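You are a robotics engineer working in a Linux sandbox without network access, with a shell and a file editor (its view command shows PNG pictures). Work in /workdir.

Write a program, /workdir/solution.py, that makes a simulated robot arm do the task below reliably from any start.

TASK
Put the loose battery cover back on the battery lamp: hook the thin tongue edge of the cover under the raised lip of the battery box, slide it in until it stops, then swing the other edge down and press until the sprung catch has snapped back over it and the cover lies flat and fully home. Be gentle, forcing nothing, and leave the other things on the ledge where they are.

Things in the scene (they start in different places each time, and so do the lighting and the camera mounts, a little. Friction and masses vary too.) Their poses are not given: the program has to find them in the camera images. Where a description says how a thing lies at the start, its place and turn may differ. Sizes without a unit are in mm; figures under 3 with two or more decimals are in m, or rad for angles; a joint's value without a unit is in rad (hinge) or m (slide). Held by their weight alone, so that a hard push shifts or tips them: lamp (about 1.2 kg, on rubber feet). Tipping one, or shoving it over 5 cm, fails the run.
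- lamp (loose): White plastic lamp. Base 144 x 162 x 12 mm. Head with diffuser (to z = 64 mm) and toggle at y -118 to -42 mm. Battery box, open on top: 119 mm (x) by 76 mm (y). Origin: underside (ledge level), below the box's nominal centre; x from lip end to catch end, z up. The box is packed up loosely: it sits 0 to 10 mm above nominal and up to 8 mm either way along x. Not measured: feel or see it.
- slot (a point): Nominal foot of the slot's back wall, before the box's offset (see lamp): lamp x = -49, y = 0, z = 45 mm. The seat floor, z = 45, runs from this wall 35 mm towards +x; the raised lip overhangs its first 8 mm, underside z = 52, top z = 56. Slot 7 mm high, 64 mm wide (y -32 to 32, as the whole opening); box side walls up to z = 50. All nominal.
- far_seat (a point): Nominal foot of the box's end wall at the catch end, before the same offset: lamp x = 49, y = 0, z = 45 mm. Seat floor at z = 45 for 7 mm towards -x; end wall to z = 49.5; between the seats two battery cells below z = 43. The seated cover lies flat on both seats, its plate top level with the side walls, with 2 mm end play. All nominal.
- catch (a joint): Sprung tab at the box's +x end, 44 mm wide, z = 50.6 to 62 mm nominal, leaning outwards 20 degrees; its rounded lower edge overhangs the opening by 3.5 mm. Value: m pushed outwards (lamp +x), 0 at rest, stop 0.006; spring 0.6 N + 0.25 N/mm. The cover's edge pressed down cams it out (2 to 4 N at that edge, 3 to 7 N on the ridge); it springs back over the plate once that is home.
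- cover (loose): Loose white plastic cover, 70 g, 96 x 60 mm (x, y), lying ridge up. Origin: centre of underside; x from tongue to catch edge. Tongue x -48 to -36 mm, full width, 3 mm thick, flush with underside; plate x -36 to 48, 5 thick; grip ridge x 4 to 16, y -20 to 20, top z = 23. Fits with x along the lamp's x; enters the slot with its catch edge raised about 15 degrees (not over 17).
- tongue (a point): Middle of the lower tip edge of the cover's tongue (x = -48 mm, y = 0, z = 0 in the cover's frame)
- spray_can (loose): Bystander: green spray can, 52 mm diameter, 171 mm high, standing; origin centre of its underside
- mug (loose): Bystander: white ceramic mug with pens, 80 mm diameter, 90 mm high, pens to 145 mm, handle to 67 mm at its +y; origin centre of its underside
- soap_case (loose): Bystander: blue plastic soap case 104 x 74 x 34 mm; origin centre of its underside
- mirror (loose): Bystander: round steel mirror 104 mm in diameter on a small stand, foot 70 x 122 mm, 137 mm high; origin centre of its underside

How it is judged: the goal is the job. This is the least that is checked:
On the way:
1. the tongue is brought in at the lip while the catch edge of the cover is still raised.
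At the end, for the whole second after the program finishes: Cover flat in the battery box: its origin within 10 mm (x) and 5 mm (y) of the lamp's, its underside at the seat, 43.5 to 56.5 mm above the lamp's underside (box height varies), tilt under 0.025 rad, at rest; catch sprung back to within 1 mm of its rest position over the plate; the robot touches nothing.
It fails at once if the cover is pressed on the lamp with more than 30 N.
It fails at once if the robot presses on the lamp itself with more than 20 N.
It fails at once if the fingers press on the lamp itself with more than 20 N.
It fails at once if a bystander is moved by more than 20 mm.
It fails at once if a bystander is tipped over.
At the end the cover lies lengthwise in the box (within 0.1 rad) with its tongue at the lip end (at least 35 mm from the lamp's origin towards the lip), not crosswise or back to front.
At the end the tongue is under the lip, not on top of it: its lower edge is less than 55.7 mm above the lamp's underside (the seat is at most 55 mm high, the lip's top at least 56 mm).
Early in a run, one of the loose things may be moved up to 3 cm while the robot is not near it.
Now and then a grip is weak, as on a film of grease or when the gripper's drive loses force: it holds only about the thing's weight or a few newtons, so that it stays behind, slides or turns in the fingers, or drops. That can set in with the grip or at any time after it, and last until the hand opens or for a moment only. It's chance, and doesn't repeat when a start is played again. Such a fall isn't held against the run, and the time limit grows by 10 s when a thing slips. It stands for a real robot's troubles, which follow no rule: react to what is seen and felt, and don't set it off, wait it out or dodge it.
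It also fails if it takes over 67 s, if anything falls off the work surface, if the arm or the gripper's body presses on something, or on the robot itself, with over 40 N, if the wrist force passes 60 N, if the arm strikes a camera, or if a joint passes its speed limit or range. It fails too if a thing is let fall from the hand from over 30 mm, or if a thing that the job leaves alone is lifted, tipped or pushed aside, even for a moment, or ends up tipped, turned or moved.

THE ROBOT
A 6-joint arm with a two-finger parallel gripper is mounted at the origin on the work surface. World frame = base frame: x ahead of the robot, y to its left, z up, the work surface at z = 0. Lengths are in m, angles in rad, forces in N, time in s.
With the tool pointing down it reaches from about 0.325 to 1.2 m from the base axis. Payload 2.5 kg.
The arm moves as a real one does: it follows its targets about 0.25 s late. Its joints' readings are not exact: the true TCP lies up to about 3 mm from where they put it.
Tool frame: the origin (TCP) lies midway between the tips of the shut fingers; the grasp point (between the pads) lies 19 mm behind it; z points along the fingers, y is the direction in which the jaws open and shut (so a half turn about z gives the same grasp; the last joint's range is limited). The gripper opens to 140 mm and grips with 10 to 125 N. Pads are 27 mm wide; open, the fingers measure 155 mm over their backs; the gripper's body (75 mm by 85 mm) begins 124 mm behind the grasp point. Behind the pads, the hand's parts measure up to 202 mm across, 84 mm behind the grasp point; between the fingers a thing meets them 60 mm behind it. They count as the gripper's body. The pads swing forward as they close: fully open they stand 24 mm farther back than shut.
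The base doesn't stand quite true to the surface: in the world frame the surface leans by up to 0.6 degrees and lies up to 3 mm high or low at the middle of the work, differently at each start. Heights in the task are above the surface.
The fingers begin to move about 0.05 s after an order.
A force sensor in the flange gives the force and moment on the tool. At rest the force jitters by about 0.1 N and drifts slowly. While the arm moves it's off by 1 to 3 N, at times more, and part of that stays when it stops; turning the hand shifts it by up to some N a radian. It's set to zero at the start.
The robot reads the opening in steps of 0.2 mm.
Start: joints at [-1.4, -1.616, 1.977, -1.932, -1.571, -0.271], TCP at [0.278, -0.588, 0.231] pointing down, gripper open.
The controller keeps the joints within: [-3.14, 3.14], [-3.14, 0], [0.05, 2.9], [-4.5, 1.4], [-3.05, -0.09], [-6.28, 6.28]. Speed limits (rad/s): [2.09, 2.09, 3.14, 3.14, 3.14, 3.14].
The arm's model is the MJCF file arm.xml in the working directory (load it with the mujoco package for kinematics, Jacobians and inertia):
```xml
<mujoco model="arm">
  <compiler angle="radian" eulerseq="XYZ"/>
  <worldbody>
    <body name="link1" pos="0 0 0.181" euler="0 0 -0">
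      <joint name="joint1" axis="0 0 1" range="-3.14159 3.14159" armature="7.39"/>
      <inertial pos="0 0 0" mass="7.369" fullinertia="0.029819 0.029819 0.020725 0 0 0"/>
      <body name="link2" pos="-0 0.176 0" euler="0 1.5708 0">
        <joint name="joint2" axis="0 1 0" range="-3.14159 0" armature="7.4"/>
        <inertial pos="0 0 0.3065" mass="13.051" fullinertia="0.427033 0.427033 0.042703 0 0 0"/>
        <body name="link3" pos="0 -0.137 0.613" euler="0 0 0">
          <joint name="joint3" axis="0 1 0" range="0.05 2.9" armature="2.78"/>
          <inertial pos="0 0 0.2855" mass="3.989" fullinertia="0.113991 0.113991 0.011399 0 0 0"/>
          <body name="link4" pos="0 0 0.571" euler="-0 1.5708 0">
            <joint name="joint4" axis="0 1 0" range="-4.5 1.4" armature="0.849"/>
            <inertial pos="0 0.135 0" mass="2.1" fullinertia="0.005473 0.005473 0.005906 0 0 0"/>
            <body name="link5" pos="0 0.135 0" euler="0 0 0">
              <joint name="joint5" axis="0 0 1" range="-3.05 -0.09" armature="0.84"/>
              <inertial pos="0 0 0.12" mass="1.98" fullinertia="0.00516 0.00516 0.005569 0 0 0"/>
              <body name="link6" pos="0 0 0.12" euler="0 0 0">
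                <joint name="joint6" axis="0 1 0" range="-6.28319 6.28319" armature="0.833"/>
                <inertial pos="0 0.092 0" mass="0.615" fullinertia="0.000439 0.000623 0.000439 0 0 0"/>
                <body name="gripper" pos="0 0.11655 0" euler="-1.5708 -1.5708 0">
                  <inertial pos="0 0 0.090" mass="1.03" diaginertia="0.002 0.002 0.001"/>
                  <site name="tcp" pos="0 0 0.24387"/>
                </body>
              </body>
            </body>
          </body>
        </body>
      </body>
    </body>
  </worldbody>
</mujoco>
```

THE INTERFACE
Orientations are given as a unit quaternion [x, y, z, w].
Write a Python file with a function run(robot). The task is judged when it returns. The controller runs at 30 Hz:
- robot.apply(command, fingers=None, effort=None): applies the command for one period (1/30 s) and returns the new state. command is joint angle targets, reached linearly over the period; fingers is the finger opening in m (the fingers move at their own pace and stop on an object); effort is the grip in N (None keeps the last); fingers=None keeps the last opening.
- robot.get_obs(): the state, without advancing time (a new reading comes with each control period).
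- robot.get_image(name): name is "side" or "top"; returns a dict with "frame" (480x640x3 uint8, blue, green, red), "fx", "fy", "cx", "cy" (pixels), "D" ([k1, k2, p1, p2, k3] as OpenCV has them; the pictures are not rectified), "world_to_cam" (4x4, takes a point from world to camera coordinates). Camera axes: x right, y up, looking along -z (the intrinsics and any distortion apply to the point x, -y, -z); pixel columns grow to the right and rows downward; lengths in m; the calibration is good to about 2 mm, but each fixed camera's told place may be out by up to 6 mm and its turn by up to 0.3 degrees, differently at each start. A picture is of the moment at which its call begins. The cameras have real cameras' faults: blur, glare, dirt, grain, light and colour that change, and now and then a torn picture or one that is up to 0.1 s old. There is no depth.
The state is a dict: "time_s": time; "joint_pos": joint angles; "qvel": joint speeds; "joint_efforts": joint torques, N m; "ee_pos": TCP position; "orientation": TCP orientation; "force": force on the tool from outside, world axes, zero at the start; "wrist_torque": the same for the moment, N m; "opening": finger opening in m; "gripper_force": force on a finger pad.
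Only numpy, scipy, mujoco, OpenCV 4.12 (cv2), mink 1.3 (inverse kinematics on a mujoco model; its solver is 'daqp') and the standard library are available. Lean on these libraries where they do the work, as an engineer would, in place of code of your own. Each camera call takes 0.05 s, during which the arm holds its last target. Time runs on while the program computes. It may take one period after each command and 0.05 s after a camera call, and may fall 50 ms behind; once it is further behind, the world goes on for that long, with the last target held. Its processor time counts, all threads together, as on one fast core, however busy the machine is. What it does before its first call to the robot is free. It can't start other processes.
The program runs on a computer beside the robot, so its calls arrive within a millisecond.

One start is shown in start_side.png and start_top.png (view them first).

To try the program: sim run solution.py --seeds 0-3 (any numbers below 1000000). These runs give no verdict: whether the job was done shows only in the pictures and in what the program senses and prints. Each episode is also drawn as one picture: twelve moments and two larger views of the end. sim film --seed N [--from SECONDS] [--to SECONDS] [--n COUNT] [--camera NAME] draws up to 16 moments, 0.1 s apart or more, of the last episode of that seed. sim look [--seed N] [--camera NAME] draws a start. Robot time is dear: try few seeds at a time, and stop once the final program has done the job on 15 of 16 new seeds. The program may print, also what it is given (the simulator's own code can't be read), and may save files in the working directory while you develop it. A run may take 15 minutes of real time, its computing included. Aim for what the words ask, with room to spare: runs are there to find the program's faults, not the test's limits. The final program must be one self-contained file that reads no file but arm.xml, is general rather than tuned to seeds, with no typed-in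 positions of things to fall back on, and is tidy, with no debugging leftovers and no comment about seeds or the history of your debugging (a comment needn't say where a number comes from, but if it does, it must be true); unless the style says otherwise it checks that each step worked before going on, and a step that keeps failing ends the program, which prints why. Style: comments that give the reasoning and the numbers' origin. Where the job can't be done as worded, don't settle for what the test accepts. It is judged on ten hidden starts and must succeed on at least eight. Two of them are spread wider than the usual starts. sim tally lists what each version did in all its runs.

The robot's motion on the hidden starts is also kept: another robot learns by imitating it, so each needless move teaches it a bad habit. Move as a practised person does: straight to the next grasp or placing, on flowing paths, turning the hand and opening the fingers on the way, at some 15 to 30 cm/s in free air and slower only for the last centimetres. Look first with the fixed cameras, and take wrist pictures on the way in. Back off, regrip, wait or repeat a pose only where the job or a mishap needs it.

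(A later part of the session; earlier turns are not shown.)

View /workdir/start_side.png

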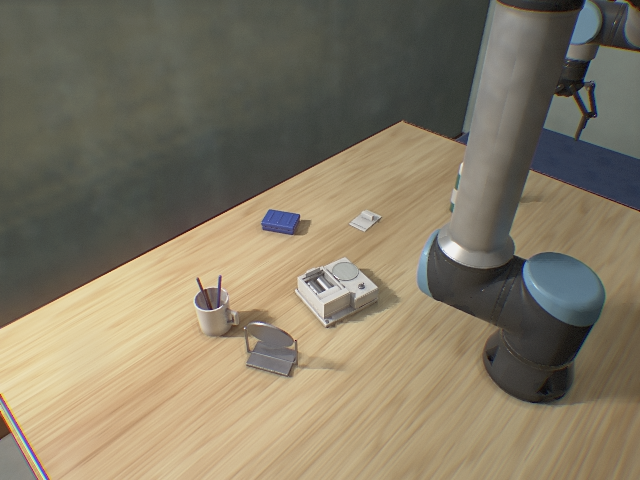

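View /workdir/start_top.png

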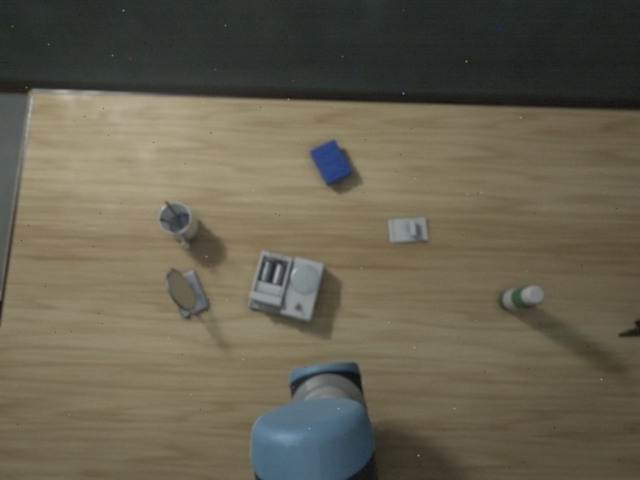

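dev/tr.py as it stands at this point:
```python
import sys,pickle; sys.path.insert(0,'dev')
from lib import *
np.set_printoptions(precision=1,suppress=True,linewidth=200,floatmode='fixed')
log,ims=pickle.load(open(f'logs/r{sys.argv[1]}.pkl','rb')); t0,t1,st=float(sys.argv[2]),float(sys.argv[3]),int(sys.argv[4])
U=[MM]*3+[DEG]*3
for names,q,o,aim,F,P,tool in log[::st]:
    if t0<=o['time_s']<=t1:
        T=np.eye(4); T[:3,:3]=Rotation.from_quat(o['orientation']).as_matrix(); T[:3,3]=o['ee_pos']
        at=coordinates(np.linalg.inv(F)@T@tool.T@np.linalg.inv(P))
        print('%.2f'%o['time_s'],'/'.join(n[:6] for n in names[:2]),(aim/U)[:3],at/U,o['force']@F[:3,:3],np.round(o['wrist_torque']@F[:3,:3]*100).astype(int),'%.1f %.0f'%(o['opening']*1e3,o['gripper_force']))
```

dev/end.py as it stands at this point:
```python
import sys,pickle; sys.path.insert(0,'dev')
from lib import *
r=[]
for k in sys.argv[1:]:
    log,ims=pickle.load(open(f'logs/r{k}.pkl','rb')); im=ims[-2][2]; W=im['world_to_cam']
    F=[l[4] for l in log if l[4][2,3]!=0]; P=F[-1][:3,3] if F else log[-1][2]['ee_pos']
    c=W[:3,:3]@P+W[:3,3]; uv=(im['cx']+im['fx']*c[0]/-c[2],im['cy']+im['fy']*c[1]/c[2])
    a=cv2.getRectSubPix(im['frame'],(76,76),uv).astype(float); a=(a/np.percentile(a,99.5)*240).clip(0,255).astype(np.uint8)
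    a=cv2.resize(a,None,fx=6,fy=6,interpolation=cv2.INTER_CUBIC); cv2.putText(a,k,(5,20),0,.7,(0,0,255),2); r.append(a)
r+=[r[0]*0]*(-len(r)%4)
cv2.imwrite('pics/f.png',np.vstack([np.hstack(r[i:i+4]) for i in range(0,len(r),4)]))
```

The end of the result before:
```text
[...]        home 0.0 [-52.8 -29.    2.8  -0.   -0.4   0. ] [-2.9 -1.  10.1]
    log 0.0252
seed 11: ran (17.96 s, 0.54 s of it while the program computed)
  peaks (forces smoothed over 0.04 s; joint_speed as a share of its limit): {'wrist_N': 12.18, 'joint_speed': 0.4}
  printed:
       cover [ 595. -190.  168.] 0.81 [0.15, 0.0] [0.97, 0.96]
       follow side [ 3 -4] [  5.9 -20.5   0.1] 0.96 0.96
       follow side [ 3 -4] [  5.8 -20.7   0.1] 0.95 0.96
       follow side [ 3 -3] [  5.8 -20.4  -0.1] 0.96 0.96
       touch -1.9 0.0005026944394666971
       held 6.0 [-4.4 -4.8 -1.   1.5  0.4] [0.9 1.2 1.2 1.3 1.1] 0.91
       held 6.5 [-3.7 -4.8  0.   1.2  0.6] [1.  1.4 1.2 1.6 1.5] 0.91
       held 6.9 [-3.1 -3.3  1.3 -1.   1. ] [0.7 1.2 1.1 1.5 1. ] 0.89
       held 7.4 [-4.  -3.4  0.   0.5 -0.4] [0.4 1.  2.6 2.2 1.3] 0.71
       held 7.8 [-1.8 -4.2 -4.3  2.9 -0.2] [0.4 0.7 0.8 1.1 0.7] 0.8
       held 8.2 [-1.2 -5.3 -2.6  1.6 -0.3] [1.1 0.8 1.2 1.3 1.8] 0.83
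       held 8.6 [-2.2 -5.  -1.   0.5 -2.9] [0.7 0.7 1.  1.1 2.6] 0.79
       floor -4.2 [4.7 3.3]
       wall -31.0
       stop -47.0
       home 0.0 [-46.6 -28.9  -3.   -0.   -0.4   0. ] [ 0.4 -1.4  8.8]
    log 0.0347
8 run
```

```bash
cd /workdir; python dev/tr.py 0.0158 6.6 12.6 2; echo; python dev/tr.py 0.0263 11.8 15.2 2;  python dev/end.py 0.0158 0.0995 0.0263 0.0098 0.0846 0.0752 0.0252 0.0347
```

View /workdir/pics/f.png

```text
6.65 travel/carry [606.6 108.7 110.2] [615.1  65.3 128.2 -13.7  12.8   5.7] [-1.3  3.7 -1.3] [ 4 67  4] 9.8 40
6.72 travel/carry [606.2 111.3 100.1] [612.6  79.1 124.1 -16.5  13.4   6.1] [-1.8  5.2 -1.9] [18 73  8] 9.8 40
6.83 travel/carry [606.1 111.7  94.0] [609.2  96.7 113.7 -19.4  14.0   6.6] [-1.3  5.5 -2.6] [21 81  8] 9.8 40
6.90 travel/carry [606.2 111.8  91.3] [608.0 102.6 107.8 -20.2  14.2   6.7] [-0.7  5.3 -2.2] [15 78  6] 9.8 40
6.97 travel/carry [606.2 111.9  89.4] [607.3 106.3 102.5 -20.7  14.3   6.8] [-0.7  4.4 -2.7] [11 78  5] 9.8 40
7.03 travel/carry [606.2 111.9  88.1] [606.7 108.6  98.1 -21.1  14.4   6.9] [-1.5  4.6 -2.5] [10 79  5] 9.8 40
7.10 travel/carry [606.2 111.9  87.2] [606.5 110.0  94.7 -21.2  14.4   6.9] [-1.4  4.1 -2.2] [ 7 78  4] 9.8 40
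7.22 feel/hook [-29.0 -25.0   5.5] [-28.7 -25.8   9.6   0.1  14.5   7.0] [-2.4  3.5 -2.3] [-23  73   4] 9.8 40
7.28 feel/hook [-29.0 -25.0   4.9] [-28.9 -25.5   8.1   0.1  14.5   7.0] [-2.1  3.8 -2.3] [-23  72   3] 9.8 40
7.35 feel/hook [-29.0 -25.0   4.3] [-29.0 -25.3   7.0   0.0  14.5   7.0] [-2.4  3.8 -2.1] [-23  71   3] 9.8 40
7.42 feel/hook [-29.0 -25.0   3.7] [-29.0 -25.2   6.1   0.0  14.5   7.0] [-2.5  3.9 -2.3] [-23  73   4] 9.8 40
7.48 feel/hook [-29.0 -25.0   3.1] [-29.0 -25.1   5.4   0.0  14.5   7.0] [-2.7  3.3 -1.9] [-24  72   4] 9.8 40
7.55 feel/hook [-29.0 -25.0   2.5] [-29.1 -25.1   4.7   0.0  14.5   7.0] [-2.6  3.7 -2.1] [-24  72   3] 9.8 40
7.62 feel/hook [-29.0 -25.0   1.9] [-29.1 -25.1   4.0   0.0  14.5   7.0] [-2.7  3.5 -2.3] [-23  73   4] 9.8 40
7.68 feel/hook [-29.0 -25.0   1.3] [-29.1 -25.0   3.4   0.0  14.5   7.0] [-2.5  3.5 -2.6] [-25  73   3] 9.8 40
7.75 feel/hook [-29.0 -25.0   0.7] [-29.1 -25.0   2.8   0.0  14.5   7.0] [-2.5  3.8 -2.6] [-24  72   4] 9.8 40
7.82 feel/hook [-29.0 -25.0   0.1] [-29.1 -25.0   2.2   0.0  14.5   7.0] [-2.0  3.8 -2.3] [-24  72   3] 9.8 40
7.88 feel/hook [-29.0 -25.0  -0.5] [-29.1 -25.0   1.6   0.0  14.5   7.0] [-1.7  4.0 -2.3] [-24  71   3] 9.8 40
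7.95 feel/hook [-29.0 -25.0  -1.1] [-29.1 -25.0   1.0   0.0  14.5   7.0] [-2.6  4.5 -2.2] [-21  69   3] 11.4 13
8.02 feel/hook [-29.0 -25.0  -1.7] [-29.1 -25.0   0.4   0.0  14.5   7.0] [-2.6  3.9 -2.0] [-20  72   3] 11.5 7
8.08 feel/hook [-29.0 -25.0  -2.3] [-29.0 -25.0  -0.2  -0.0  14.5   7.0] [-2.3  4.0 -1.0] [-16  59   3] 11.7 6
8.15 wait/hook [-29.0 -25.0   1.3] [-28.9 -25.0  -0.7  -0.0  14.5   7.0] [-2.3  3.8 -0.9] [-17  54   2] 11.7 6
8.22 wait/hook [-29.0 -25.0   1.3] [-29.0 -25.0  -1.1  -0.0  14.5   7.0] [-2.4  4.3 -1.6] [-19  58   2] 11.7 6
8.28 wait/hook [-29.0 -25.0   1.3] [-29.1 -25.0  -0.7  -0.0  14.5   7.0] [-2.6  4.1 -1.9] [-24  71   4] 11.7 6
8.35 feel/hook [-29.0 -25.3   1.3] [-29.1 -25.0  -0.1   0.0  14.5   7.0] [-2.8  4.0 -2.3] [-22  72   3] 11.7 6
8.42 feel/hook [-29.0 -25.9   1.3] [-29.0 -25.1   0.4  -0.0  14.5   7.0] [-2.8  4.0 -2.2] [-21  72   3] 11.7 6
8.48 feel/hook [-29.0 -26.5   1.3] [-29.0 -25.2   0.7  -0.0  14.5   7.0] [-3.0  3.9 -2.2] [-20  72   4] 11.7 6
8.55 feel/hook [-29.0 -27.1   1.3] [-29.0 -25.5   0.9  -0.0  14.5   7.0] [-2.6  4.1 -2.4] [-21  72   4] 11.7 6
8.62 feel/hook [-29.0 -27.7   1.3] [-29.1 -25.9   1.0   0.0  14.5   7.0] [-2.3  3.9 -2.2] [-21  72   3] 11.7 6
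8.68 feel/hook [-29.0 -28.3   1.3] [-29.1 -26.4   1.1   0.0  14.5   7.0] [-2.4  3.9 -2.1] [-22  70   4] 11.7 6
8.75 feel/hook [-29.0 -28.9   1.3] [-29.1 -26.9   1.2   0.0  14.5   7.0] [-2.5  4.0 -2.5] [-23  71   4] 11.7 6
8.82 feel/hook [-29.0 -29.5   1.3] [-29.1 -27.4   1.2   0.0  14.5   7.0] [-2.6  3.5 -2.3] [-21  75   3] 11.7 6
8.88 feel/hook [-29.0 -30.1   1.3] [-29.0 -28.0   1.2   0.0  14.5   7.0] [-2.5  3.9 -1.5] [-16  69   4] 11.7 6
8.95 feel/hook [-29.0 -30.7   1.3] [-29.0 -28.6   1.2  -0.0  14.5   7.0] [-2.4  3.8 -1.4] [-17  70   3] 11.7 6
9.02 feel/hook [-29.0 -31.3   1.3] [-29.0 -29.2   1.2  -0.0  14.5   7.0] [-2.5  3.7 -1.7] [-16  70   3] 11.5 6
9.08 feel/hook [-29.0 -31.9   1.3] [-29.0 -29.8   1.2  -0.0  14.5   7.0] [-2.5  3.9 -1.4] [-16  69   4] 11.5 6
9.15 feel/hook [-29.0 -32.5   1.3] [-29.0 -30.4   1.3  -0.0  14.5   7.0] [-2.7  4.5 -1.3] [-3 71  6] 11.5 6
9.22 feel/hook [-29.0 -33.1   1.3] [-29.0 -31.0   1.3   0.0  14.5   7.0] [-2.5  4.5 -1.2] [-2 71  6] 11.5 6
9.28 feel/hook [-29.0 -33.7   1.3] [-29.0 -31.5   1.3  -0.0  14.5   7.0] [-2.5  4.3 -1.9] [-3 70  6] 11.5 6
9.35 feel/hook [-29.0 -34.3   1.3] [-29.0 -32.1   1.3   0.0  14.5   7.0] [-3.0  4.0 -1.2] [-3 70  6] 11.5 6
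9.42 feel/hook [-29.0 -34.9   1.3] [-29.0 -32.7   1.3   0.0  14.5   7.0] [-2.9  4.4 -1.6] [-2 69  6] 11.5 6
9.48 feel/hook [-29.0 -35.5   1.3] [-29.0 -33.3   1.3   0.0  14.5   7.0] [-2.4  4.1 -1.1] [-2 68  6] 11.5 6
9.55 feel/hook [-29.0 -36.1   1.3] [-29.0 -33.9   1.3  -0.0  14.5   7.0] [-2.4  6.3 -0.5] [75 69 16] 9.1 46
9.62 glide/hook [-29.0 -32.0   1.2] [-28.9 -34.3   1.4   0.0  14.5   7.0] [-2.2  8.5 -1.1] [169  56  26] 9.1 46
9.68 glide/hook [-29.2 -32.0   1.2] [-29.0 -34.4   1.4   0.0  14.5   7.0] [-1.9  9.5 -1.4] [199  49  29] 9.1 46
9.75 glide/hook [-29.6 -32.0   1.2] [-29.0 -33.9   1.4   0.0  14.5   7.0] [-2.4  6.4 -0.7] [87 68 14] 9.1 46
9.82 glide/hook [-30.0 -32.0   1.1] [-29.0 -33.4   1.3  -0.0  14.5   6.7] [-1.9  3.2  0.4] [-11  59   1] 9.1 46
9.88 glide/hook [-30.5 -32.0   1.0] [-29.1 -33.0   1.3  -0.0  14.5   6.3] [-2.5  2.0  2.1] [-37  51  -2] 9.1 46
9.95 glide/hook [-31.0 -32.0   0.9] [-29.2 -32.6   1.4  -0.0  14.5   5.6] [-2.0  1.6  3.6] [-36  33  -5] 9.1 47
10.02 glide/hook [-31.4 -32.0   0.8] [-29.4 -32.4   1.5  -0.0  14.5   4.8] [-1.9  1.4  6.3] [-38  12  -7] 9.1 47
10.08 glide/hook [-31.8 -32.0   0.8] [-29.5 -32.2   1.6  -0.0  14.6   3.9] [-2.2  1.5  9.8] [-40 -15 -10] 9.1 48
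10.15 glide/hook [-32.0 -32.0   0.8] [-29.5 -32.0   1.9  -0.0  14.6   2.9] [-2.5  0.4 15.7] [-45 -39 -11] 9.1 48
10.22 feel/hook [-32.4 -32.0   0.8] [-29.5 -31.7   2.2  -0.0  14.7   2.1] [-2.6  3.4 18.1] [ 38 -52  -6] 9.1 49
10.28 feel/hook [-33.2 -32.0   0.8] [-29.5 -31.5   2.4  -0.0  14.7   1.4] [-1.9  2.1 20.0] [ 13 -96  -8] 9.1 50
10.35 feel/hook [-34.0 -32.0   0.8] [-29.6 -31.4   2.7  -0.0  14.7   0.9] [-1.4  1.9 21.6] [  -1 -127  -11] 9.1 50
10.42 feel/hook [-34.8 -32.0   0.8] [-29.9 -31.3   2.9  -0.0  14.8   0.6] [-0.5  1.5 22.6] [ -13 -185  -13] 9.1 50
10.48 feel/hook [-35.6 -32.0   0.8] [-30.3 -31.3   3.0  -0.0  14.8   0.4] [ 0.1  2.2 22.6] [  18 -190  -11] 9.1 50
10.55 swing_/run [-30.3 -32.0   0.7] [-30.9 -31.2   3.1  -0.0  14.8   0.3] [ 0.1  3.1 22.4] [  44 -191   -7] 9.1 50
10.62 swing_/run [-30.3 -31.9   0.7] [-31.1 -31.2   2.9  -0.0  14.8   0.2] [-4.1  4.0 22.0] [ 73 -54   3] 9.1 51
10.68 swing_/run [-30.4 -31.9   0.7] [-30.5 -31.3   2.6  -0.0  14.7   0.1] [-6.3  3.2 22.4] [50 26  3] 9.1 51
10.75 swing_/run [-30.5 -31.8   0.7] [-29.8 -31.2   2.6  -0.0  14.5   0.1] [-7.0  4.1 24.1] [80 28  9] 9.1 52
10.82 swing_/run [-30.7 -31.8   0.7] [-29.1 -31.1   2.6  -0.0  14.1   0.1] [-6.9  3.9 26.6] [79  8  7] 9.1 52
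10.88 swing_/run [-30.8 -31.7   0.7] [-28.6 -31.0   2.8  -0.0  13.7   0.1] [-7.4  3.8 29.7] [ 77 -13   4] 9.1 52
10.95 swing_/run [-31.0 -31.7   0.9] [-28.2 -30.9   3.0  -0.0  13.1   0.1] [-7.0  3.9 32.8] [ 70 -24   1] 9.1 51
11.02 swing_/run [-31.1 -31.6   1.1] [-27.8 -30.8   3.3  -0.0  12.4   0.1] [-5.0  3.7 34.6] [  70 -111    2] 9.1 51
11.08 swing_/run [-31.2 -31.6   1.4] [-27.6 -30.7   3.5  -0.0  11.7   0.1] [-5.3  3.1 37.4] [  45 -119    0] 9.1 51
11.15 swing_/run [-31.4 -31.6   1.8] [-27.3 -30.6   3.9  -0.0  10.8   0.1] [-4.4  3.5 39.8] [  75 -150    7] 9.1 51
11.22 swing_/run [-31.5 -31.5   2.2] [-27.1 -30.5   4.3  -0.0   9.9   0.1] [-5.9  2.5 41.8] [ 42 -96   2] 9.1 51
11.28 swing_/run [-31.6 -31.5   2.6] [-27.0 -30.4   4.7  -0.0   9.0   0.1] [-4.6  3.0 45.1] [  62 -157    5] 9.1 51
11.35 swing_/run [-31.7 -31.5   3.2] [-26.8 -30.3   5.2  -0.0   8.1   0.1] [-4.5  3.1 47.0] [  70 -162    2] 9.1 51
11.42 swing_/run [-31.8 -31.4   3.8] [-26.7 -30.2   5.7  -0.0   7.2   0.1] [-5.6  2.8 49.5] [  44 -134    0] 9.1 52
11.48 swing_/run [-31.9 -31.4   4.5] [-26.7 -30.2   6.3  -0.0   6.2   0.1] [-4.8  2.5 51.7] [  13 -132   -1] 9.1 52
11.55 swing_/run [-32.0 -31.4   5.3] [-26.6 -30.2   6.9  -0.0   5.3   0.1] [-4.8  1.5 53.8] [ -12 -122   -2] 9.1 53
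11.62 swing_/run [-32.1 -31.4   6.1] [-26.7 -30.2   7.5  -0.0   4.5   0.1] [-5.3  0.8 54.5] [ -35 -104   -3] 9.1 53
11.68 swing_/run [-32.2 -31.4   6.9] [-26.7 -30.2   8.2  -0.0   3.7   0.1] [-4.0  0.7 54.5] [ -50 -114   -3] 9.1 54
11.75 swing_/run [-32.2 -31.5   7.7] [-26.8 -30.2   8.9  -0.0   2.9   0.1] [-3.3  0.6 53.8] [ -57 -126   -2] 9.3 55
11.82 swing_/run [-32.3 -31.5   8.5] [-27.0 -30.3   9.6  -0.0   2.3   0.1] [-3.3  0.5 52.7] [-57 -95  -3] 9.3 56
11.88 swing_/run [-32.4 -31.5   9.3] [-27.2 -30.3  10.3  -0.0   1.7   0.1] [-3.2  0.8 50.8] [ -49 -112   -3] 9.3 57
11.95 swing_/run [-32.4 -31.6  10.0] [-27.4 -30.4  10.9  -0.0   1.2   0.1] [-2.4  1.3 48.1] [ -36 -124   -5] 9.3 59
12.02 wait/swing_ [-32.4 -31.6  10.3] [-27.7 -30.4  11.6  -0.0   0.8   0.1] [-1.6  1.7 45.0] [ -27 -138   -5] 9.3 60
12.08 wait/swing_ [-32.4 -31.6  10.3] [-27.9 -30.5  12.1  -0.0   0.5   0.1] [-1.0  1.9 41.7] [ -23 -150   -3] 9.3 60
12.15 wait/let_go [605.3 106.4  73.3] [609.5 105.8  75.4 -21.5   0.3   0.1] [-6.8  3.3 33.0] [ -1 214  -1] 11.7 27
12.22 wait/let_go [605.3 106.4  73.3] [607.6 106.3  74.3 -21.5  -0.1   0.1] [-2.1  9.3 20.3] [138  -3  12] 27.3 12
12.28 wait/let_go [605.3 106.4  73.3] [607.2 106.5  74.3 -21.5  -0.2   0.1] [-1.8  8.5 20.3] [137   9  11] 29.9 12
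12.35 glide/let_go [605.3 106.4  75.4] [607.0 106.5  74.5 -21.5  -0.3   0.1] [-1.2  8.6 19.1] [138   5  11] 29.9 11
12.42 glide/let_go [605.3 106.4  80.9] [606.9 106.5  74.7 -21.5  -0.3   0.1] [-1.5  8.5 16.7] [143   6  10] 29.9 11
12.48 glide/let_go [605.3 106.4  88.9] [606.4 106.6  75.5 -21.5  -0.4   0.1] [-2.0  8.2  9.5] [127  39   7] 29.9 7
12.55 glide/let_go [605.3 106.4  98.4] [605.6 106.5  77.6 -21.5  -0.5   0.0] [-1.0  4.8 -0.0] [24 29 -2] 29.9 1

11.85 feel/hook [-37.6 -32.1  -0.8] [-33.9 -31.8  -0.0  -0.0  14.6   0.1] [ -3.7 -10.9   6.6] [-15 -18 -55] 9.4 47
11.92 feel/hook [-38.4 -32.1  -0.8] [-34.7 -31.8  -0.0  -0.0  14.6   0.1] [ -3.9 -11.1   6.6] [-15 -19 -55] 9.4 47
11.98 feel/hook [-39.2 -32.1  -0.8] [-35.4 -31.8  -0.0  -0.0  14.6   0.1] [ -4.3 -11.1   6.5] [-15 -18 -54] 9.4 47
12.05 feel/hook [-40.0 -32.1  -0.8] [-36.2 -31.8  -0.0  -0.0  14.6   0.0] [ -4.3 -10.8   6.5] [-15 -18 -55] 9.4 47
12.12 feel/hook [-40.8 -32.1  -0.8] [-37.0 -31.8  -0.0  -0.0  14.6   0.0] [ -4.4 -11.2   6.3] [-16 -18 -56] 9.4 47
12.18 feel/hook [-41.6 -32.1  -0.8] [-37.8 -31.8  -0.0  -0.0  14.6   0.0] [ -4.2 -11.1   6.3] [-15 -17 -55] 9.4 47
12.25 feel/hook [-42.4 -32.1  -0.8] [-38.6 -31.8  -0.0  -0.0  14.6   0.0] [ -4.2 -11.4   6.2] [-16 -17 -56] 9.4 47
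12.32 feel/hook [-43.2 -32.1  -0.8] [-39.4 -31.8  -0.0  -0.0  14.6   0.0] [ -4.1 -11.3   6.2] [-17 -18 -56] 9.4 47
12.38 feel/hook [-44.0 -32.1  -0.8] [-40.2 -31.8  -0.0  -0.0  14.6   0.0] [ -4.3 -11.7   6.7] [-18 -19 -57] 9.4 47
12.45 feel/hook [-44.8 -32.1  -0.8] [-41.0 -31.8  -0.0  -0.0  14.6   0.0] [ -4.4 -11.2   6.6] [-17 -18 -56] 9.4 47
12.52 feel/hook [-45.6 -32.1  -0.8] [-41.8 -31.8  -0.0  -0.0  14.6   0.0] [ -4.0 -11.3   6.5] [-17 -19 -55] 9.4 47
12.58 feel/hook [-46.4 -32.1  -0.8] [-42.6 -31.8  -0.0  -0.0  14.6   0.0] [ -3.9 -11.4   6.4] [-17 -18 -55] 9.4 47
12.65 feel/hook [-47.2 -32.1  -0.8] [-43.4 -31.8  -0.0  -0.0  14.6   0.0] [ -4.0 -11.5   6.5] [-16 -16 -55] 9.4 47
12.72 feel/hook [-48.0 -32.1  -0.8] [-44.3 -31.8  -0.0  -0.0  14.6   0.0] [ -4.0 -10.9   6.0] [-16 -16 -55] 9.4 47
12.78 feel/hook [-48.8 -32.1  -0.8] [-45.1 -31.8  -0.0  -0.0  14.6   0.0] [ -4.0 -11.3   6.0] [-16 -16 -55] 9.4 47
12.85 feel/hook [-49.6 -32.1  -0.8] [-45.9 -31.8  -0.1  -0.0  14.6   0.0] [ -4.3 -11.4   5.7] [-15 -14 -54] 9.4 47
12.92 feel/hook [-50.4 -32.1  -0.8] [-46.7 -31.8  -0.1  -0.0  14.6   0.0] [ -4.0 -11.1   5.9] [-15 -14 -53] 9.4 47
12.98 feel/hook [-51.2 -32.1  -0.8] [-47.5 -31.8  -0.1  -0.0  14.6   0.0] [ -4.0 -11.0   5.7] [-15 -13 -53] 9.4 47
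13.05 feel/hook [-52.0 -32.1  -0.8] [-48.3 -31.8  -0.1  -0.0  14.6   0.0] [ -3.6 -10.9   5.5] [-15 -12 -55] 9.4 47
13.12 feel/hook [-52.8 -32.1  -0.8] [-49.1 -31.8  -0.1  -0.0  14.6   0.0] [ -3.9 -11.4   5.6] [-15 -12 -55] 9.4 47
13.18 feel/hook [-53.6 -32.1  -0.8] [-49.9 -31.8  -0.1  -0.0  14.6   0.0] [ -3.9 -11.0   5.7] [-15 -12 -53] 9.4 47
13.25 feel/hook [-54.4 -32.1  -0.8] [-50.5 -31.8   0.0  -0.0  14.6   0.0] [  0.2 -11.2   4.1] [ -14 -167  -53] 9.4 47
13.32 swing_/run [-50.4 -32.1  -0.9] [-50.9 -31.8   0.3  -0.0  14.7   0.0] [  4.0 -11.4   2.5] [ -20 -295  -53] 9.4 46
13.38 swing_/run [-50.2 -32.1  -0.9] [-50.9 -31.8   0.3  -0.0  14.7   0.0] [  1.8 -11.3   3.1] [ -20 -216  -53] 9.4 47
13.45 swing_/run [-50.1 -32.1  -0.9] [-50.6 -31.8   0.1  -0.0  14.6   0.0] [ -1.4 -11.2   4.2] [ -16 -103  -50] 9.4 47
13.52 swing_/run [-50.1 -32.1  -0.9] [-50.3 -31.8  -0.1  -0.0  14.3   0.0] [ -4.2 -10.9   5.5] [-14  -9 -50] 9.4 47
13.58 swing_/run [-50.1 -32.1  -0.9] [-50.1 -31.8  -0.2  -0.0  14.0   0.0] [ -6.4 -11.0   7.1] [-11  57 -51] 9.4 47
13.65 swing_/run [-50.2 -32.1  -0.9] [-50.0 -31.8  -0.3  -0.0  13.5   0.0] [ -7.6 -11.2   7.6] [ -8 104 -49] 9.4 47
13.72 swing_/run [-50.3 -32.1  -0.9] [-49.9 -31.8  -0.4   0.0  12.8   0.0] [ -8.4 -11.2   8.0] [ -4 133 -47] 9.4 47
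13.78 swing_/run [-50.5 -32.1  -0.9] [-49.8 -31.8  -0.5   0.0  12.1   0.0] [ -8.9 -10.9   8.9] [ -2 138 -46] 9.4 47
13.85 swing_/run [-50.6 -32.1  -0.9] [-49.8 -31.8  -0.5   0.0  11.3   0.0] [ -8.4 -10.8   8.9] [ -1 131 -47] 9.4 47
13.92 swing_/run [-50.8 -32.1  -0.9] [-49.8 -31.8  -0.5   0.0  10.4   0.0] [ -8.8 -11.0   8.7] [ -2 133 -47] 9.4 47
13.98 swing_/run [-50.9 -32.1  -0.9] [-49.9 -31.8  -0.5   0.0   9.5   0.0] [ -8.5 -10.4   8.8] [ -4 122 -47] 9.4 47
14.05 swing_/run [-51.1 -32.1  -0.9] [-50.0 -31.8  -0.5   0.0   8.6   0.0] [ -7.9 -10.8   8.7] [ -7 106 -47] 9.4 47
14.12 swing_/run [-51.2 -32.1  -0.9] [-50.0 -31.8  -0.5   0.0   7.6   0.0] [ -8.0 -10.9  10.1] [-13  98 -48] 9.4 47
14.18 swing_/run [-51.3 -32.1  -0.9] [-50.1 -31.8  -0.4   0.0   6.7   0.0] [ -7.3 -10.8   9.8] [-18  84 -48] 9.4 47
14.25 swing_/run [-51.4 -32.1  -0.9] [-50.2 -31.8  -0.4   0.0   5.8   0.0] [ -7.0 -11.4   9.9] [-21  69 -49] 9.4 47
14.32 swing_/run [-51.6 -32.1  -0.9] [-50.3 -31.8  -0.4   0.0   4.8   0.0] [ -6.4 -10.9   9.1] [-30  46 -49] 9.4 47
14.38 swing_/run [-51.7 -32.1  -0.9] [-50.3 -31.8  -0.3   0.0   4.0   0.0] [ -5.9 -11.4   9.2] [-33  27 -50] 9.4 47
14.45 swing_/run [-51.7 -32.1  -0.9] [-50.4 -31.9  -0.3   0.0   3.2   0.0] [ -5.8 -10.8   9.2] [-36  11 -51] 9.4 47
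14.52 swing_/run [-51.8 -32.1  -0.9] [-50.5 -31.9  -0.3   0.0   2.5   0.0] [ -5.6 -11.3   9.8] [-33  15 -51] 9.4 47
14.58 swing_/run [-51.9 -32.1  -0.9] [-50.6 -31.9  -0.3  -0.0   1.8   0.0] [ -5.1 -11.3   8.9] [-30   6 -52] 9.4 47
14.65 swing_/run [-51.9 -32.1  -0.9] [-50.6 -31.8  -0.2  -0.0   1.2   0.0] [ -4.9 -11.4  11.0] [-22 -10 -50] 9.4 47
14.72 swing_/run [-52.0 -32.2  -0.9] [-50.5 -31.8  -0.1  -0.0   0.8   0.0] [ -5.9 -11.6  16.1] [-29  30 -50] 9.4 48
14.78 wait/swing_ [-52.0 -32.2  -0.8] [-50.3 -31.7   0.2  -0.0   0.4   0.0] [ -8.1 -12.3  21.4] [-57  87 -48] 9.4 48
14.85 wait/swing_ [-52.0 -32.2  -0.8] [-50.2 -31.7   0.3  -0.0   0.1   0.0] [ -9.0 -12.9  24.6] [-74 118 -49] 9.4 49
14.92 wait/let_go [486.8 264.6  54.8] [488.7 264.8  55.6  -6.4  -0.0   0.1] [ -7.0 -12.2   9.5] [-90  11 -45] 11.7 9
14.98 wait/let_go [486.8 264.6  54.8] [487.3 264.6  54.5  -6.4  -0.3   0.0] [ -8.5 -10.1  -0.2] [-34  27 -45] 27.5 0
15.05 wait/let_go [486.8 264.6  54.8] [486.9 264.6  54.4  -6.4  -0.4   0.0] [ -8.0 -10.3   0.2] [-32  22 -46] 29.9 0
15.12 glide/let_go [486.8 264.6  56.9] [486.9 264.6  54.5  -6.4  -0.4   0.0] [ -7.9 -10.0   0.3] [-32  20 -44] 29.9 0
15.18 glide/let_go [486.8 264.6  62.4] [486.8 264.5  54.8  -6.4  -0.5  -0.0] [-7.9 -9.9 -0.2] [-32  19 -45] 29.9 0
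```

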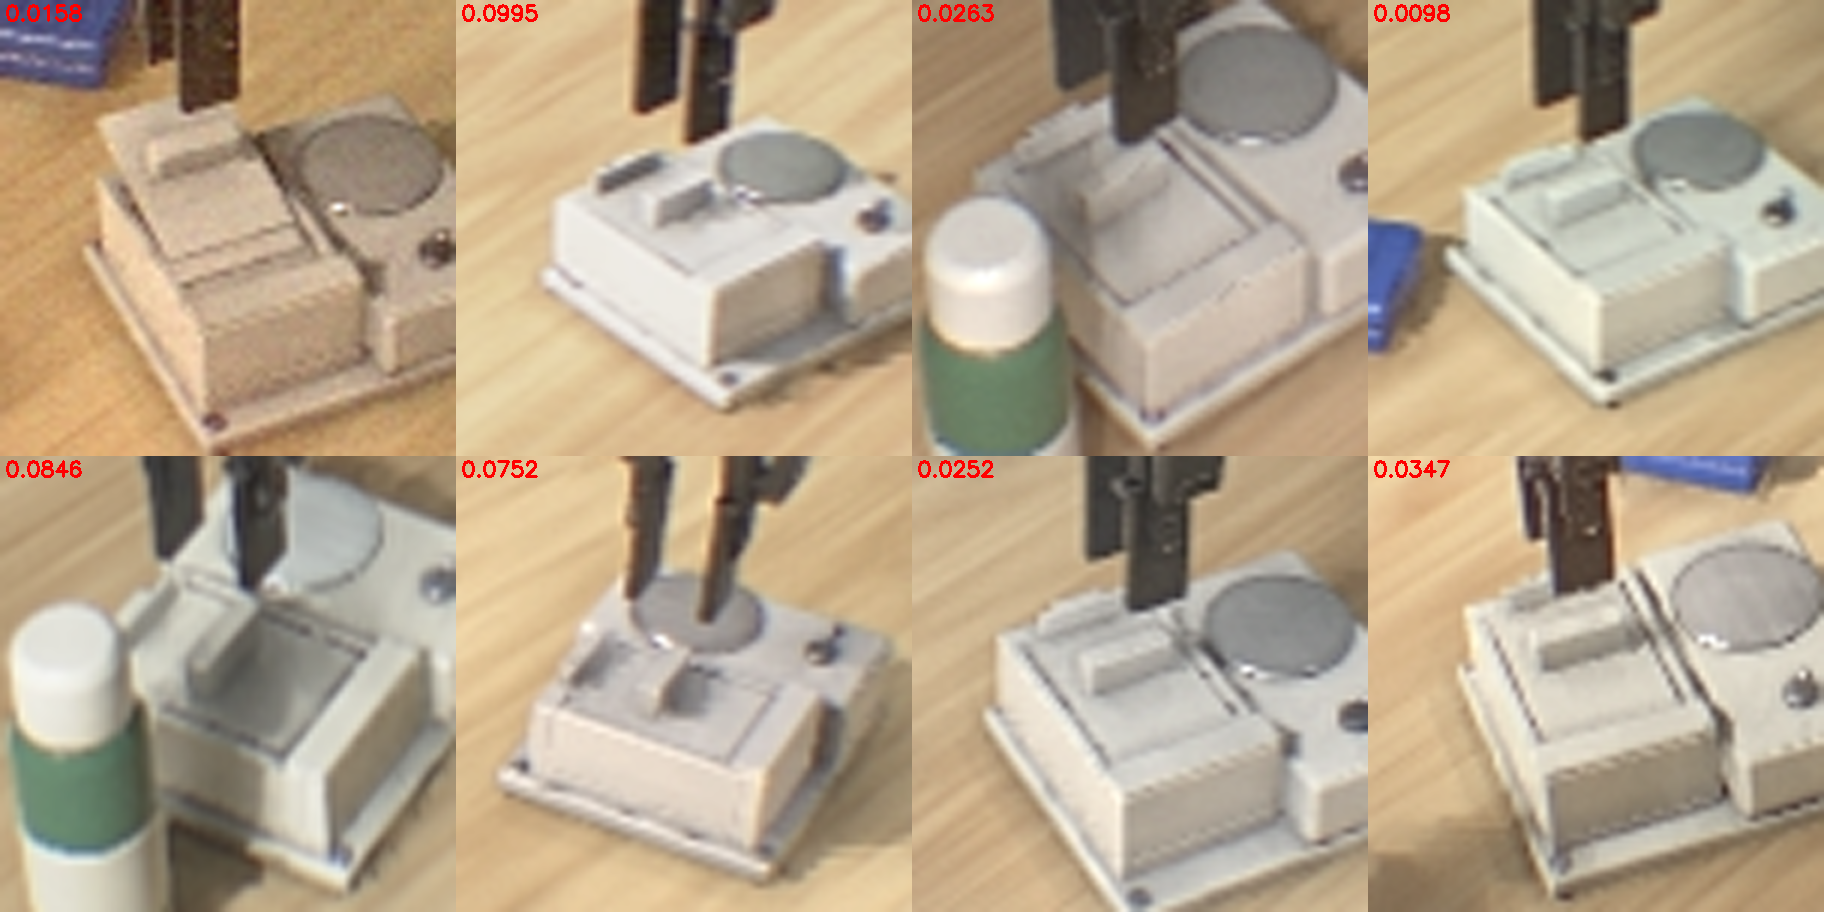

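```bash
cd /workdir; python dev/tr.py 0.0263 7.6 11.8 2; python - <<'E'
import pickle,glob,numpy as np
for f in sorted(glob.glob('logs/r*.pkl')):
    log,ims=pickle.load(open(f,'rb'))
    h=[(l[2]['opening']*1e3,l[2]['gripper_force']) for l in log if set(l[0])&{'carry','hook','swing_down'}]
    print(f,np.min(h,0).round(1),np.max(h,0).round(1),np.array(h[0]).round(1))
E
```

```text
7.62 travel/carry [507.1 262.0 108.1] [515.2 217.3 124.1   5.7  13.2   6.0] [ -6.6 -11.2  -2.4] [-55  78 -48] 11.5 7
7.68 travel/carry [506.2 267.4  96.3] [513.1 230.4 120.6   1.5  13.6   6.2] [-6.5 -9.3 -1.8] [-41  84 -46] 11.5 7
7.80 travel/carry [506.1 268.2  88.7] [509.8 249.5 110.7  -3.0  14.1   6.6] [-7.6 -8.9 -2.0] [-30  93 -43] 11.5 7
7.87 travel/carry [506.0 268.4  85.2] [508.5 256.6 104.4  -4.4  14.2   6.7] [-7.5 -9.1 -1.2] [-32  91 -44] 11.5 7
7.93 travel/carry [506.0 268.5  82.9] [507.5 261.3  98.4  -5.2  14.3   6.8] [-7.0 -9.4 -1.9] [-37  90 -44] 11.5 7
8.00 travel/carry [505.9 268.5  81.2] [506.9 264.2  93.2  -5.7  14.4   6.9] [-6.9 -9.7 -2.6] [-40  91 -45] 11.5 7
8.07 travel/carry [505.9 268.5  80.1] [506.4 266.0  89.1  -6.0  14.4   6.9] [-7.6 -9.9 -2.9] [-42  91 -46] 11.5 7
8.18 travel/carry [505.9 268.6  79.3] [506.1 267.5  84.1  -6.3  14.5   7.0] [-7.2 -9.8 -2.2] [-45  90 -47] 11.5 7
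8.25 feel/hook [-29.0 -25.0   5.4] [-28.8 -25.7   9.0   0.1  14.5   7.0] [ -5.6 -10.2  -2.9] [-55  85 -46] 11.5 7
8.32 feel/hook [-29.0 -25.0   4.8] [-28.9 -25.4   7.7   0.1  14.5   7.0] [ -5.9 -10.1  -2.0] [-54  85 -46] 11.5 7
8.38 feel/hook [-29.0 -25.0   4.2] [-29.0 -25.3   6.7   0.0  14.5   7.0] [ -6.1 -10.4  -2.0] [-55  83 -46] 11.5 7
8.45 feel/hook [-29.0 -25.0   3.6] [-29.0 -25.2   5.9   0.0  14.5   7.0] [ -6.0 -10.1  -1.9] [-55  83 -46] 11.5 7
8.52 feel/hook [-29.0 -25.0   3.0] [-29.0 -25.1   5.2   0.0  14.5   7.0] [ -6.0 -10.0  -1.9] [-54  83 -47] 11.5 7
8.58 feel/hook [-29.0 -25.0   2.4] [-29.0 -25.1   4.6   0.0  14.5   7.0] [ -6.0 -10.1  -1.7] [-55  82 -46] 11.5 7
8.65 feel/hook [-29.0 -25.0   1.8] [-29.0 -25.0   3.9   0.0  14.5   7.0] [-6.0 -9.9 -1.8] [-54  83 -46] 11.5 7
8.72 feel/hook [-29.0 -25.0   1.2] [-29.0 -25.0   3.3   0.0  14.5   7.0] [ -6.1 -10.1  -1.7] [-54  82 -46] 11.5 7
8.78 feel/hook [-29.0 -25.0   0.6] [-29.0 -25.0   2.7   0.0  14.5   7.0] [ -6.1 -10.1  -1.8] [-55  83 -47] 11.5 7
8.85 feel/hook [-29.0 -25.0   0.0] [-29.0 -25.0   2.1   0.0  14.5   7.0] [ -6.2 -10.2  -1.6] [-56  83 -48] 11.5 7
8.92 feel/hook [-29.0 -25.0  -0.6] [-29.0 -25.0   1.5   0.0  14.5   7.0] [ -6.0 -10.3  -1.8] [-55  82 -47] 11.5 7
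8.98 feel/hook [-29.0 -25.0  -1.2] [-29.1 -25.0   0.9   0.0  14.5   7.0] [ -6.2 -10.0  -1.7] [-54  83 -46] 11.5 7
9.05 feel/hook [-29.0 -25.0  -1.8] [-29.0 -25.0   0.3   0.0  14.5   7.0] [ -5.9 -10.2  -1.5] [-52  81 -45] 11.5 7
9.12 feel/hook [-29.0 -25.0  -2.4] [-29.0 -25.0  -0.3   0.0  14.5   7.0] [ -5.7 -10.1  -1.5] [-49  77 -46] 11.5 7
9.18 feel/hook [-29.0 -25.0  -3.0] [-28.9 -25.0  -0.8  -0.0  14.5   7.0] [ -5.6 -10.6  -0.6] [-49  68 -48] 11.5 7
9.25 feel/hook [-29.0 -25.0  -3.6] [-28.9 -25.0  -1.4  -0.0  14.5   7.0] [ -5.5 -10.6  -0.7] [-51  63 -51] 11.5 7
9.32 feel/hook [-29.0 -25.0  -4.2] [-28.9 -25.0  -2.0  -0.0  14.5   7.0] [ -5.4 -11.0   0.1] [-49  55 -51] 11.7 7
9.38 wait/hook [-29.0 -25.0  -0.3] [-28.8 -25.0  -2.5  -0.0  14.5   7.0] [ -5.0 -10.9   0.0] [-47  49 -51] 11.7 7
9.45 wait/hook [-29.0 -25.0  -0.3] [-28.9 -25.0  -2.4  -0.0  14.5   7.0] [ -5.2 -10.8  -0.6] [-50  60 -51] 11.9 6
9.52 wait/hook [-29.0 -25.0  -0.3] [-28.9 -25.0  -1.8  -0.0  14.5   7.0] [ -6.1 -11.2  -1.2] [-56  89 -48] 11.9 4
9.58 feel/hook [-29.0 -25.6  -0.3] [-29.0 -25.0  -1.3   0.0  14.5   7.0] [ -5.5 -10.7  -1.7] [-55  84 -47] 11.9 3
9.65 feel/hook [-29.0 -26.2  -0.3] [-29.0 -25.1  -0.9  -0.0  14.5   7.0] [ -5.7 -10.4  -2.2] [-54  82 -47] 11.7 6
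9.72 feel/hook [-29.0 -26.8  -0.3] [-29.0 -25.3  -0.7  -0.0  14.5   7.0] [ -5.6 -10.6  -2.5] [-54  83 -47] 11.5 7
9.78 feel/hook [-29.0 -27.4  -0.3] [-29.0 -25.7  -0.5   0.0  14.5   7.0] [ -5.8 -10.6  -2.2] [-55  84 -47] 11.5 7
9.85 feel/hook [-29.0 -28.0  -0.3] [-29.0 -26.1  -0.4   0.0  14.5   7.0] [ -5.9 -10.3  -2.3] [-53  83 -47] 11.5 7
9.92 feel/hook [-29.0 -28.6  -0.3] [-29.0 -26.6  -0.4   0.0  14.5   7.0] [ -6.1 -10.3  -2.4] [-54  84 -48] 11.5 7
9.98 feel/hook [-29.0 -29.2  -0.3] [-29.0 -27.2  -0.3   0.0  14.5   7.0] [ -6.0 -10.3  -2.6] [-54  83 -47] 11.5 7
10.05 feel/hook [-29.0 -29.8  -0.3] [-29.0 -27.7  -0.3   0.0  14.5   7.0] [-5.8 -9.9 -2.1] [-53  84 -45] 11.5 7
10.12 feel/hook [-29.0 -30.4  -0.3] [-29.0 -28.3  -0.3   0.0  14.5   7.0] [-6.1 -9.9 -2.0] [-54  83 -46] 11.5 7
10.18 feel/hook [-29.0 -31.0  -0.3] [-29.1 -28.9  -0.3   0.0  14.5   7.0] [ -6.1 -10.0  -1.9] [-54  83 -46] 11.5 7
10.25 feel/hook [-29.0 -31.6  -0.3] [-29.1 -29.5  -0.3   0.0  14.5   7.0] [ -6.0 -10.1  -2.1] [-55  82 -47] 11.5 7
10.32 feel/hook [-29.0 -32.2  -0.3] [-29.0 -30.1  -0.3   0.0  14.5   7.0] [ -6.3 -10.3  -1.9] [-54  84 -47] 11.5 7
10.38 feel/hook [-29.0 -32.8  -0.3] [-29.1 -30.7  -0.3   0.0  14.5   7.0] [ -6.4 -10.4  -2.3] [-54  83 -47] 11.5 7
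10.45 feel/hook [-29.0 -33.4  -0.3] [-29.1 -31.3  -0.3   0.0  14.5   7.0] [ -6.3 -10.1  -2.1] [-54  83 -47] 11.5 7
10.52 feel/hook [-29.0 -34.0  -0.3] [-29.0 -31.9  -0.3   0.0  14.5   7.0] [-6.0 -9.9 -1.8] [-54  84 -47] 11.5 7
10.58 feel/hook [-29.0 -34.6  -0.3] [-29.0 -32.5  -0.3   0.0  14.5   7.0] [ -6.1 -10.1  -1.8] [-50  84 -47] 11.5 7
10.65 feel/hook [-29.0 -35.2  -0.3] [-29.0 -33.1  -0.3   0.0  14.5   7.0] [-6.2 -9.8 -1.7] [-32  84 -45] 11.5 7
10.72 feel/hook [-29.0 -35.8  -0.3] [-29.0 -33.7  -0.3   0.0  14.5   7.0] [-6.5 -9.8 -1.4] [-33  86 -45] 11.5 7
10.78 feel/hook [-29.0 -36.4  -0.3] [-29.0 -34.2  -0.2  -0.0  14.5   7.0] [-6.2 -7.5 -1.5] [ 45  77 -36] 9.4 46
10.85 glide/hook [-29.1 -32.1  -0.3] [-29.0 -34.6  -0.2   0.0  14.5   7.0] [-5.7 -5.3 -2.0] [131  63 -27] 9.4 46
10.92 glide/hook [-29.4 -32.1  -0.3] [-29.0 -34.3  -0.2   0.0  14.5   7.0] [-6.2 -6.7 -1.6] [ 77  79 -33] 9.4 46
10.98 glide/hook [-29.8 -32.1  -0.4] [-29.1 -33.8  -0.2  -0.0  14.5   6.9] [-6.9 -9.8 -1.3] [-30  88 -46] 9.4 46
11.05 glide/hook [-30.2 -32.1  -0.5] [-29.2 -33.3  -0.3  -0.0  14.5   6.5] [ -6.5 -11.1  -0.9] [-65  77 -50] 9.4 46
11.12 glide/hook [-30.7 -32.1  -0.6] [-29.4 -32.9  -0.3  -0.0  14.5   6.0] [ -5.8 -11.0  -0.5] [-63  71 -50] 9.4 46
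11.18 glide/hook [-31.2 -32.1  -0.6] [-29.7 -32.6  -0.5  -0.0  14.5   5.2] [ -5.3 -11.2  -0.6] [-57  64 -50] 9.4 46
11.25 glide/hook [-31.6 -32.1  -0.7] [-30.1 -32.5  -0.5  -0.0  14.5   4.3] [ -5.5 -10.9   0.1] [-51  54 -49] 9.4 46
11.32 glide/hook [-31.9 -32.1  -0.7] [-30.4 -32.3  -0.5  -0.0  14.5   3.4] [ -5.5 -10.7   0.6] [-44  48 -48] 9.4 46
11.38 glide/hook [-32.0 -32.1  -0.8] [-30.8 -32.2  -0.5  -0.0  14.5   2.4] [ -5.4 -10.6   1.6] [-40  38 -50] 9.4 46
11.45 feel/hook [-32.8 -32.1  -0.8] [-31.0 -32.1  -0.5  -0.0  14.5   1.6] [ -5.0 -10.9   2.6] [-39  23 -49] 9.4 47
11.52 feel/hook [-33.6 -32.1  -0.8] [-31.2 -32.0  -0.4  -0.0  14.5   1.0] [ -4.5 -10.8   4.5] [-33  11 -51] 9.4 47
11.58 feel/hook [-34.4 -32.1  -0.8] [-31.5 -31.9  -0.3  -0.0  14.6   0.6] [ -4.1 -11.3   5.2] [-23   0 -53] 9.4 47
11.65 feel/hook [-35.2 -32.1  -0.8] [-31.9 -31.8  -0.2  -0.0  14.6   0.4] [ -4.3 -11.2   5.7] [-18  -9 -55] 9.4 47
11.72 feel/hook [-36.0 -32.1  -0.8] [-32.5 -31.8  -0.1  -0.0  14.6   0.2] [ -3.9 -10.8   6.3] [-16 -15 -54] 9.4 47
11.78 feel/hook [-36.8 -32.1  -0.8] [-33.2 -31.8  -0.1  -0.0  14.6   0.2] [ -3.9 -11.0   6.6] [-16 -17 -54] 9.4 47
logs/r0.0098.pkl [ 9.8 40.3] [ 9.8 41.5] [ 9.8 40.5]
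logs/r0.0158.pkl [9.1 5.8] [11.7 60.1] [ 9.8 40.5]
logs/r0.0252.pkl [ 9.8 39.9] [ 9.8 41.4] [ 9.8 40.1]
logs/r0.0263.pkl [9.4 3.1] [11.9 48.7] [ 9.8 40.3]
logs/r0.0347.pkl [ 9.8 40.2] [ 9.8 41.2] [ 9.8 40.4]
logs/r0.0551.pkl [ 9.8 40.2] [ 9.8 42.1] [ 9.8 40.5]
logs/r0.0752.pkl [ 9.8 39.9] [ 9.8 41. ] [ 9.8 40.1]
logs/r0.0846.pkl [ 9.8 39.9] [ 9.8 41.4] [ 9.8 40. ]
logs/r0.0954.pkl [ 9.8 40.1] [ 9.8 41.7] [ 9.8 40.3]
logs/r0.0995.pkl [ 9.8 40. ] [ 9.8 41.2] [ 9.8 40.2]
```

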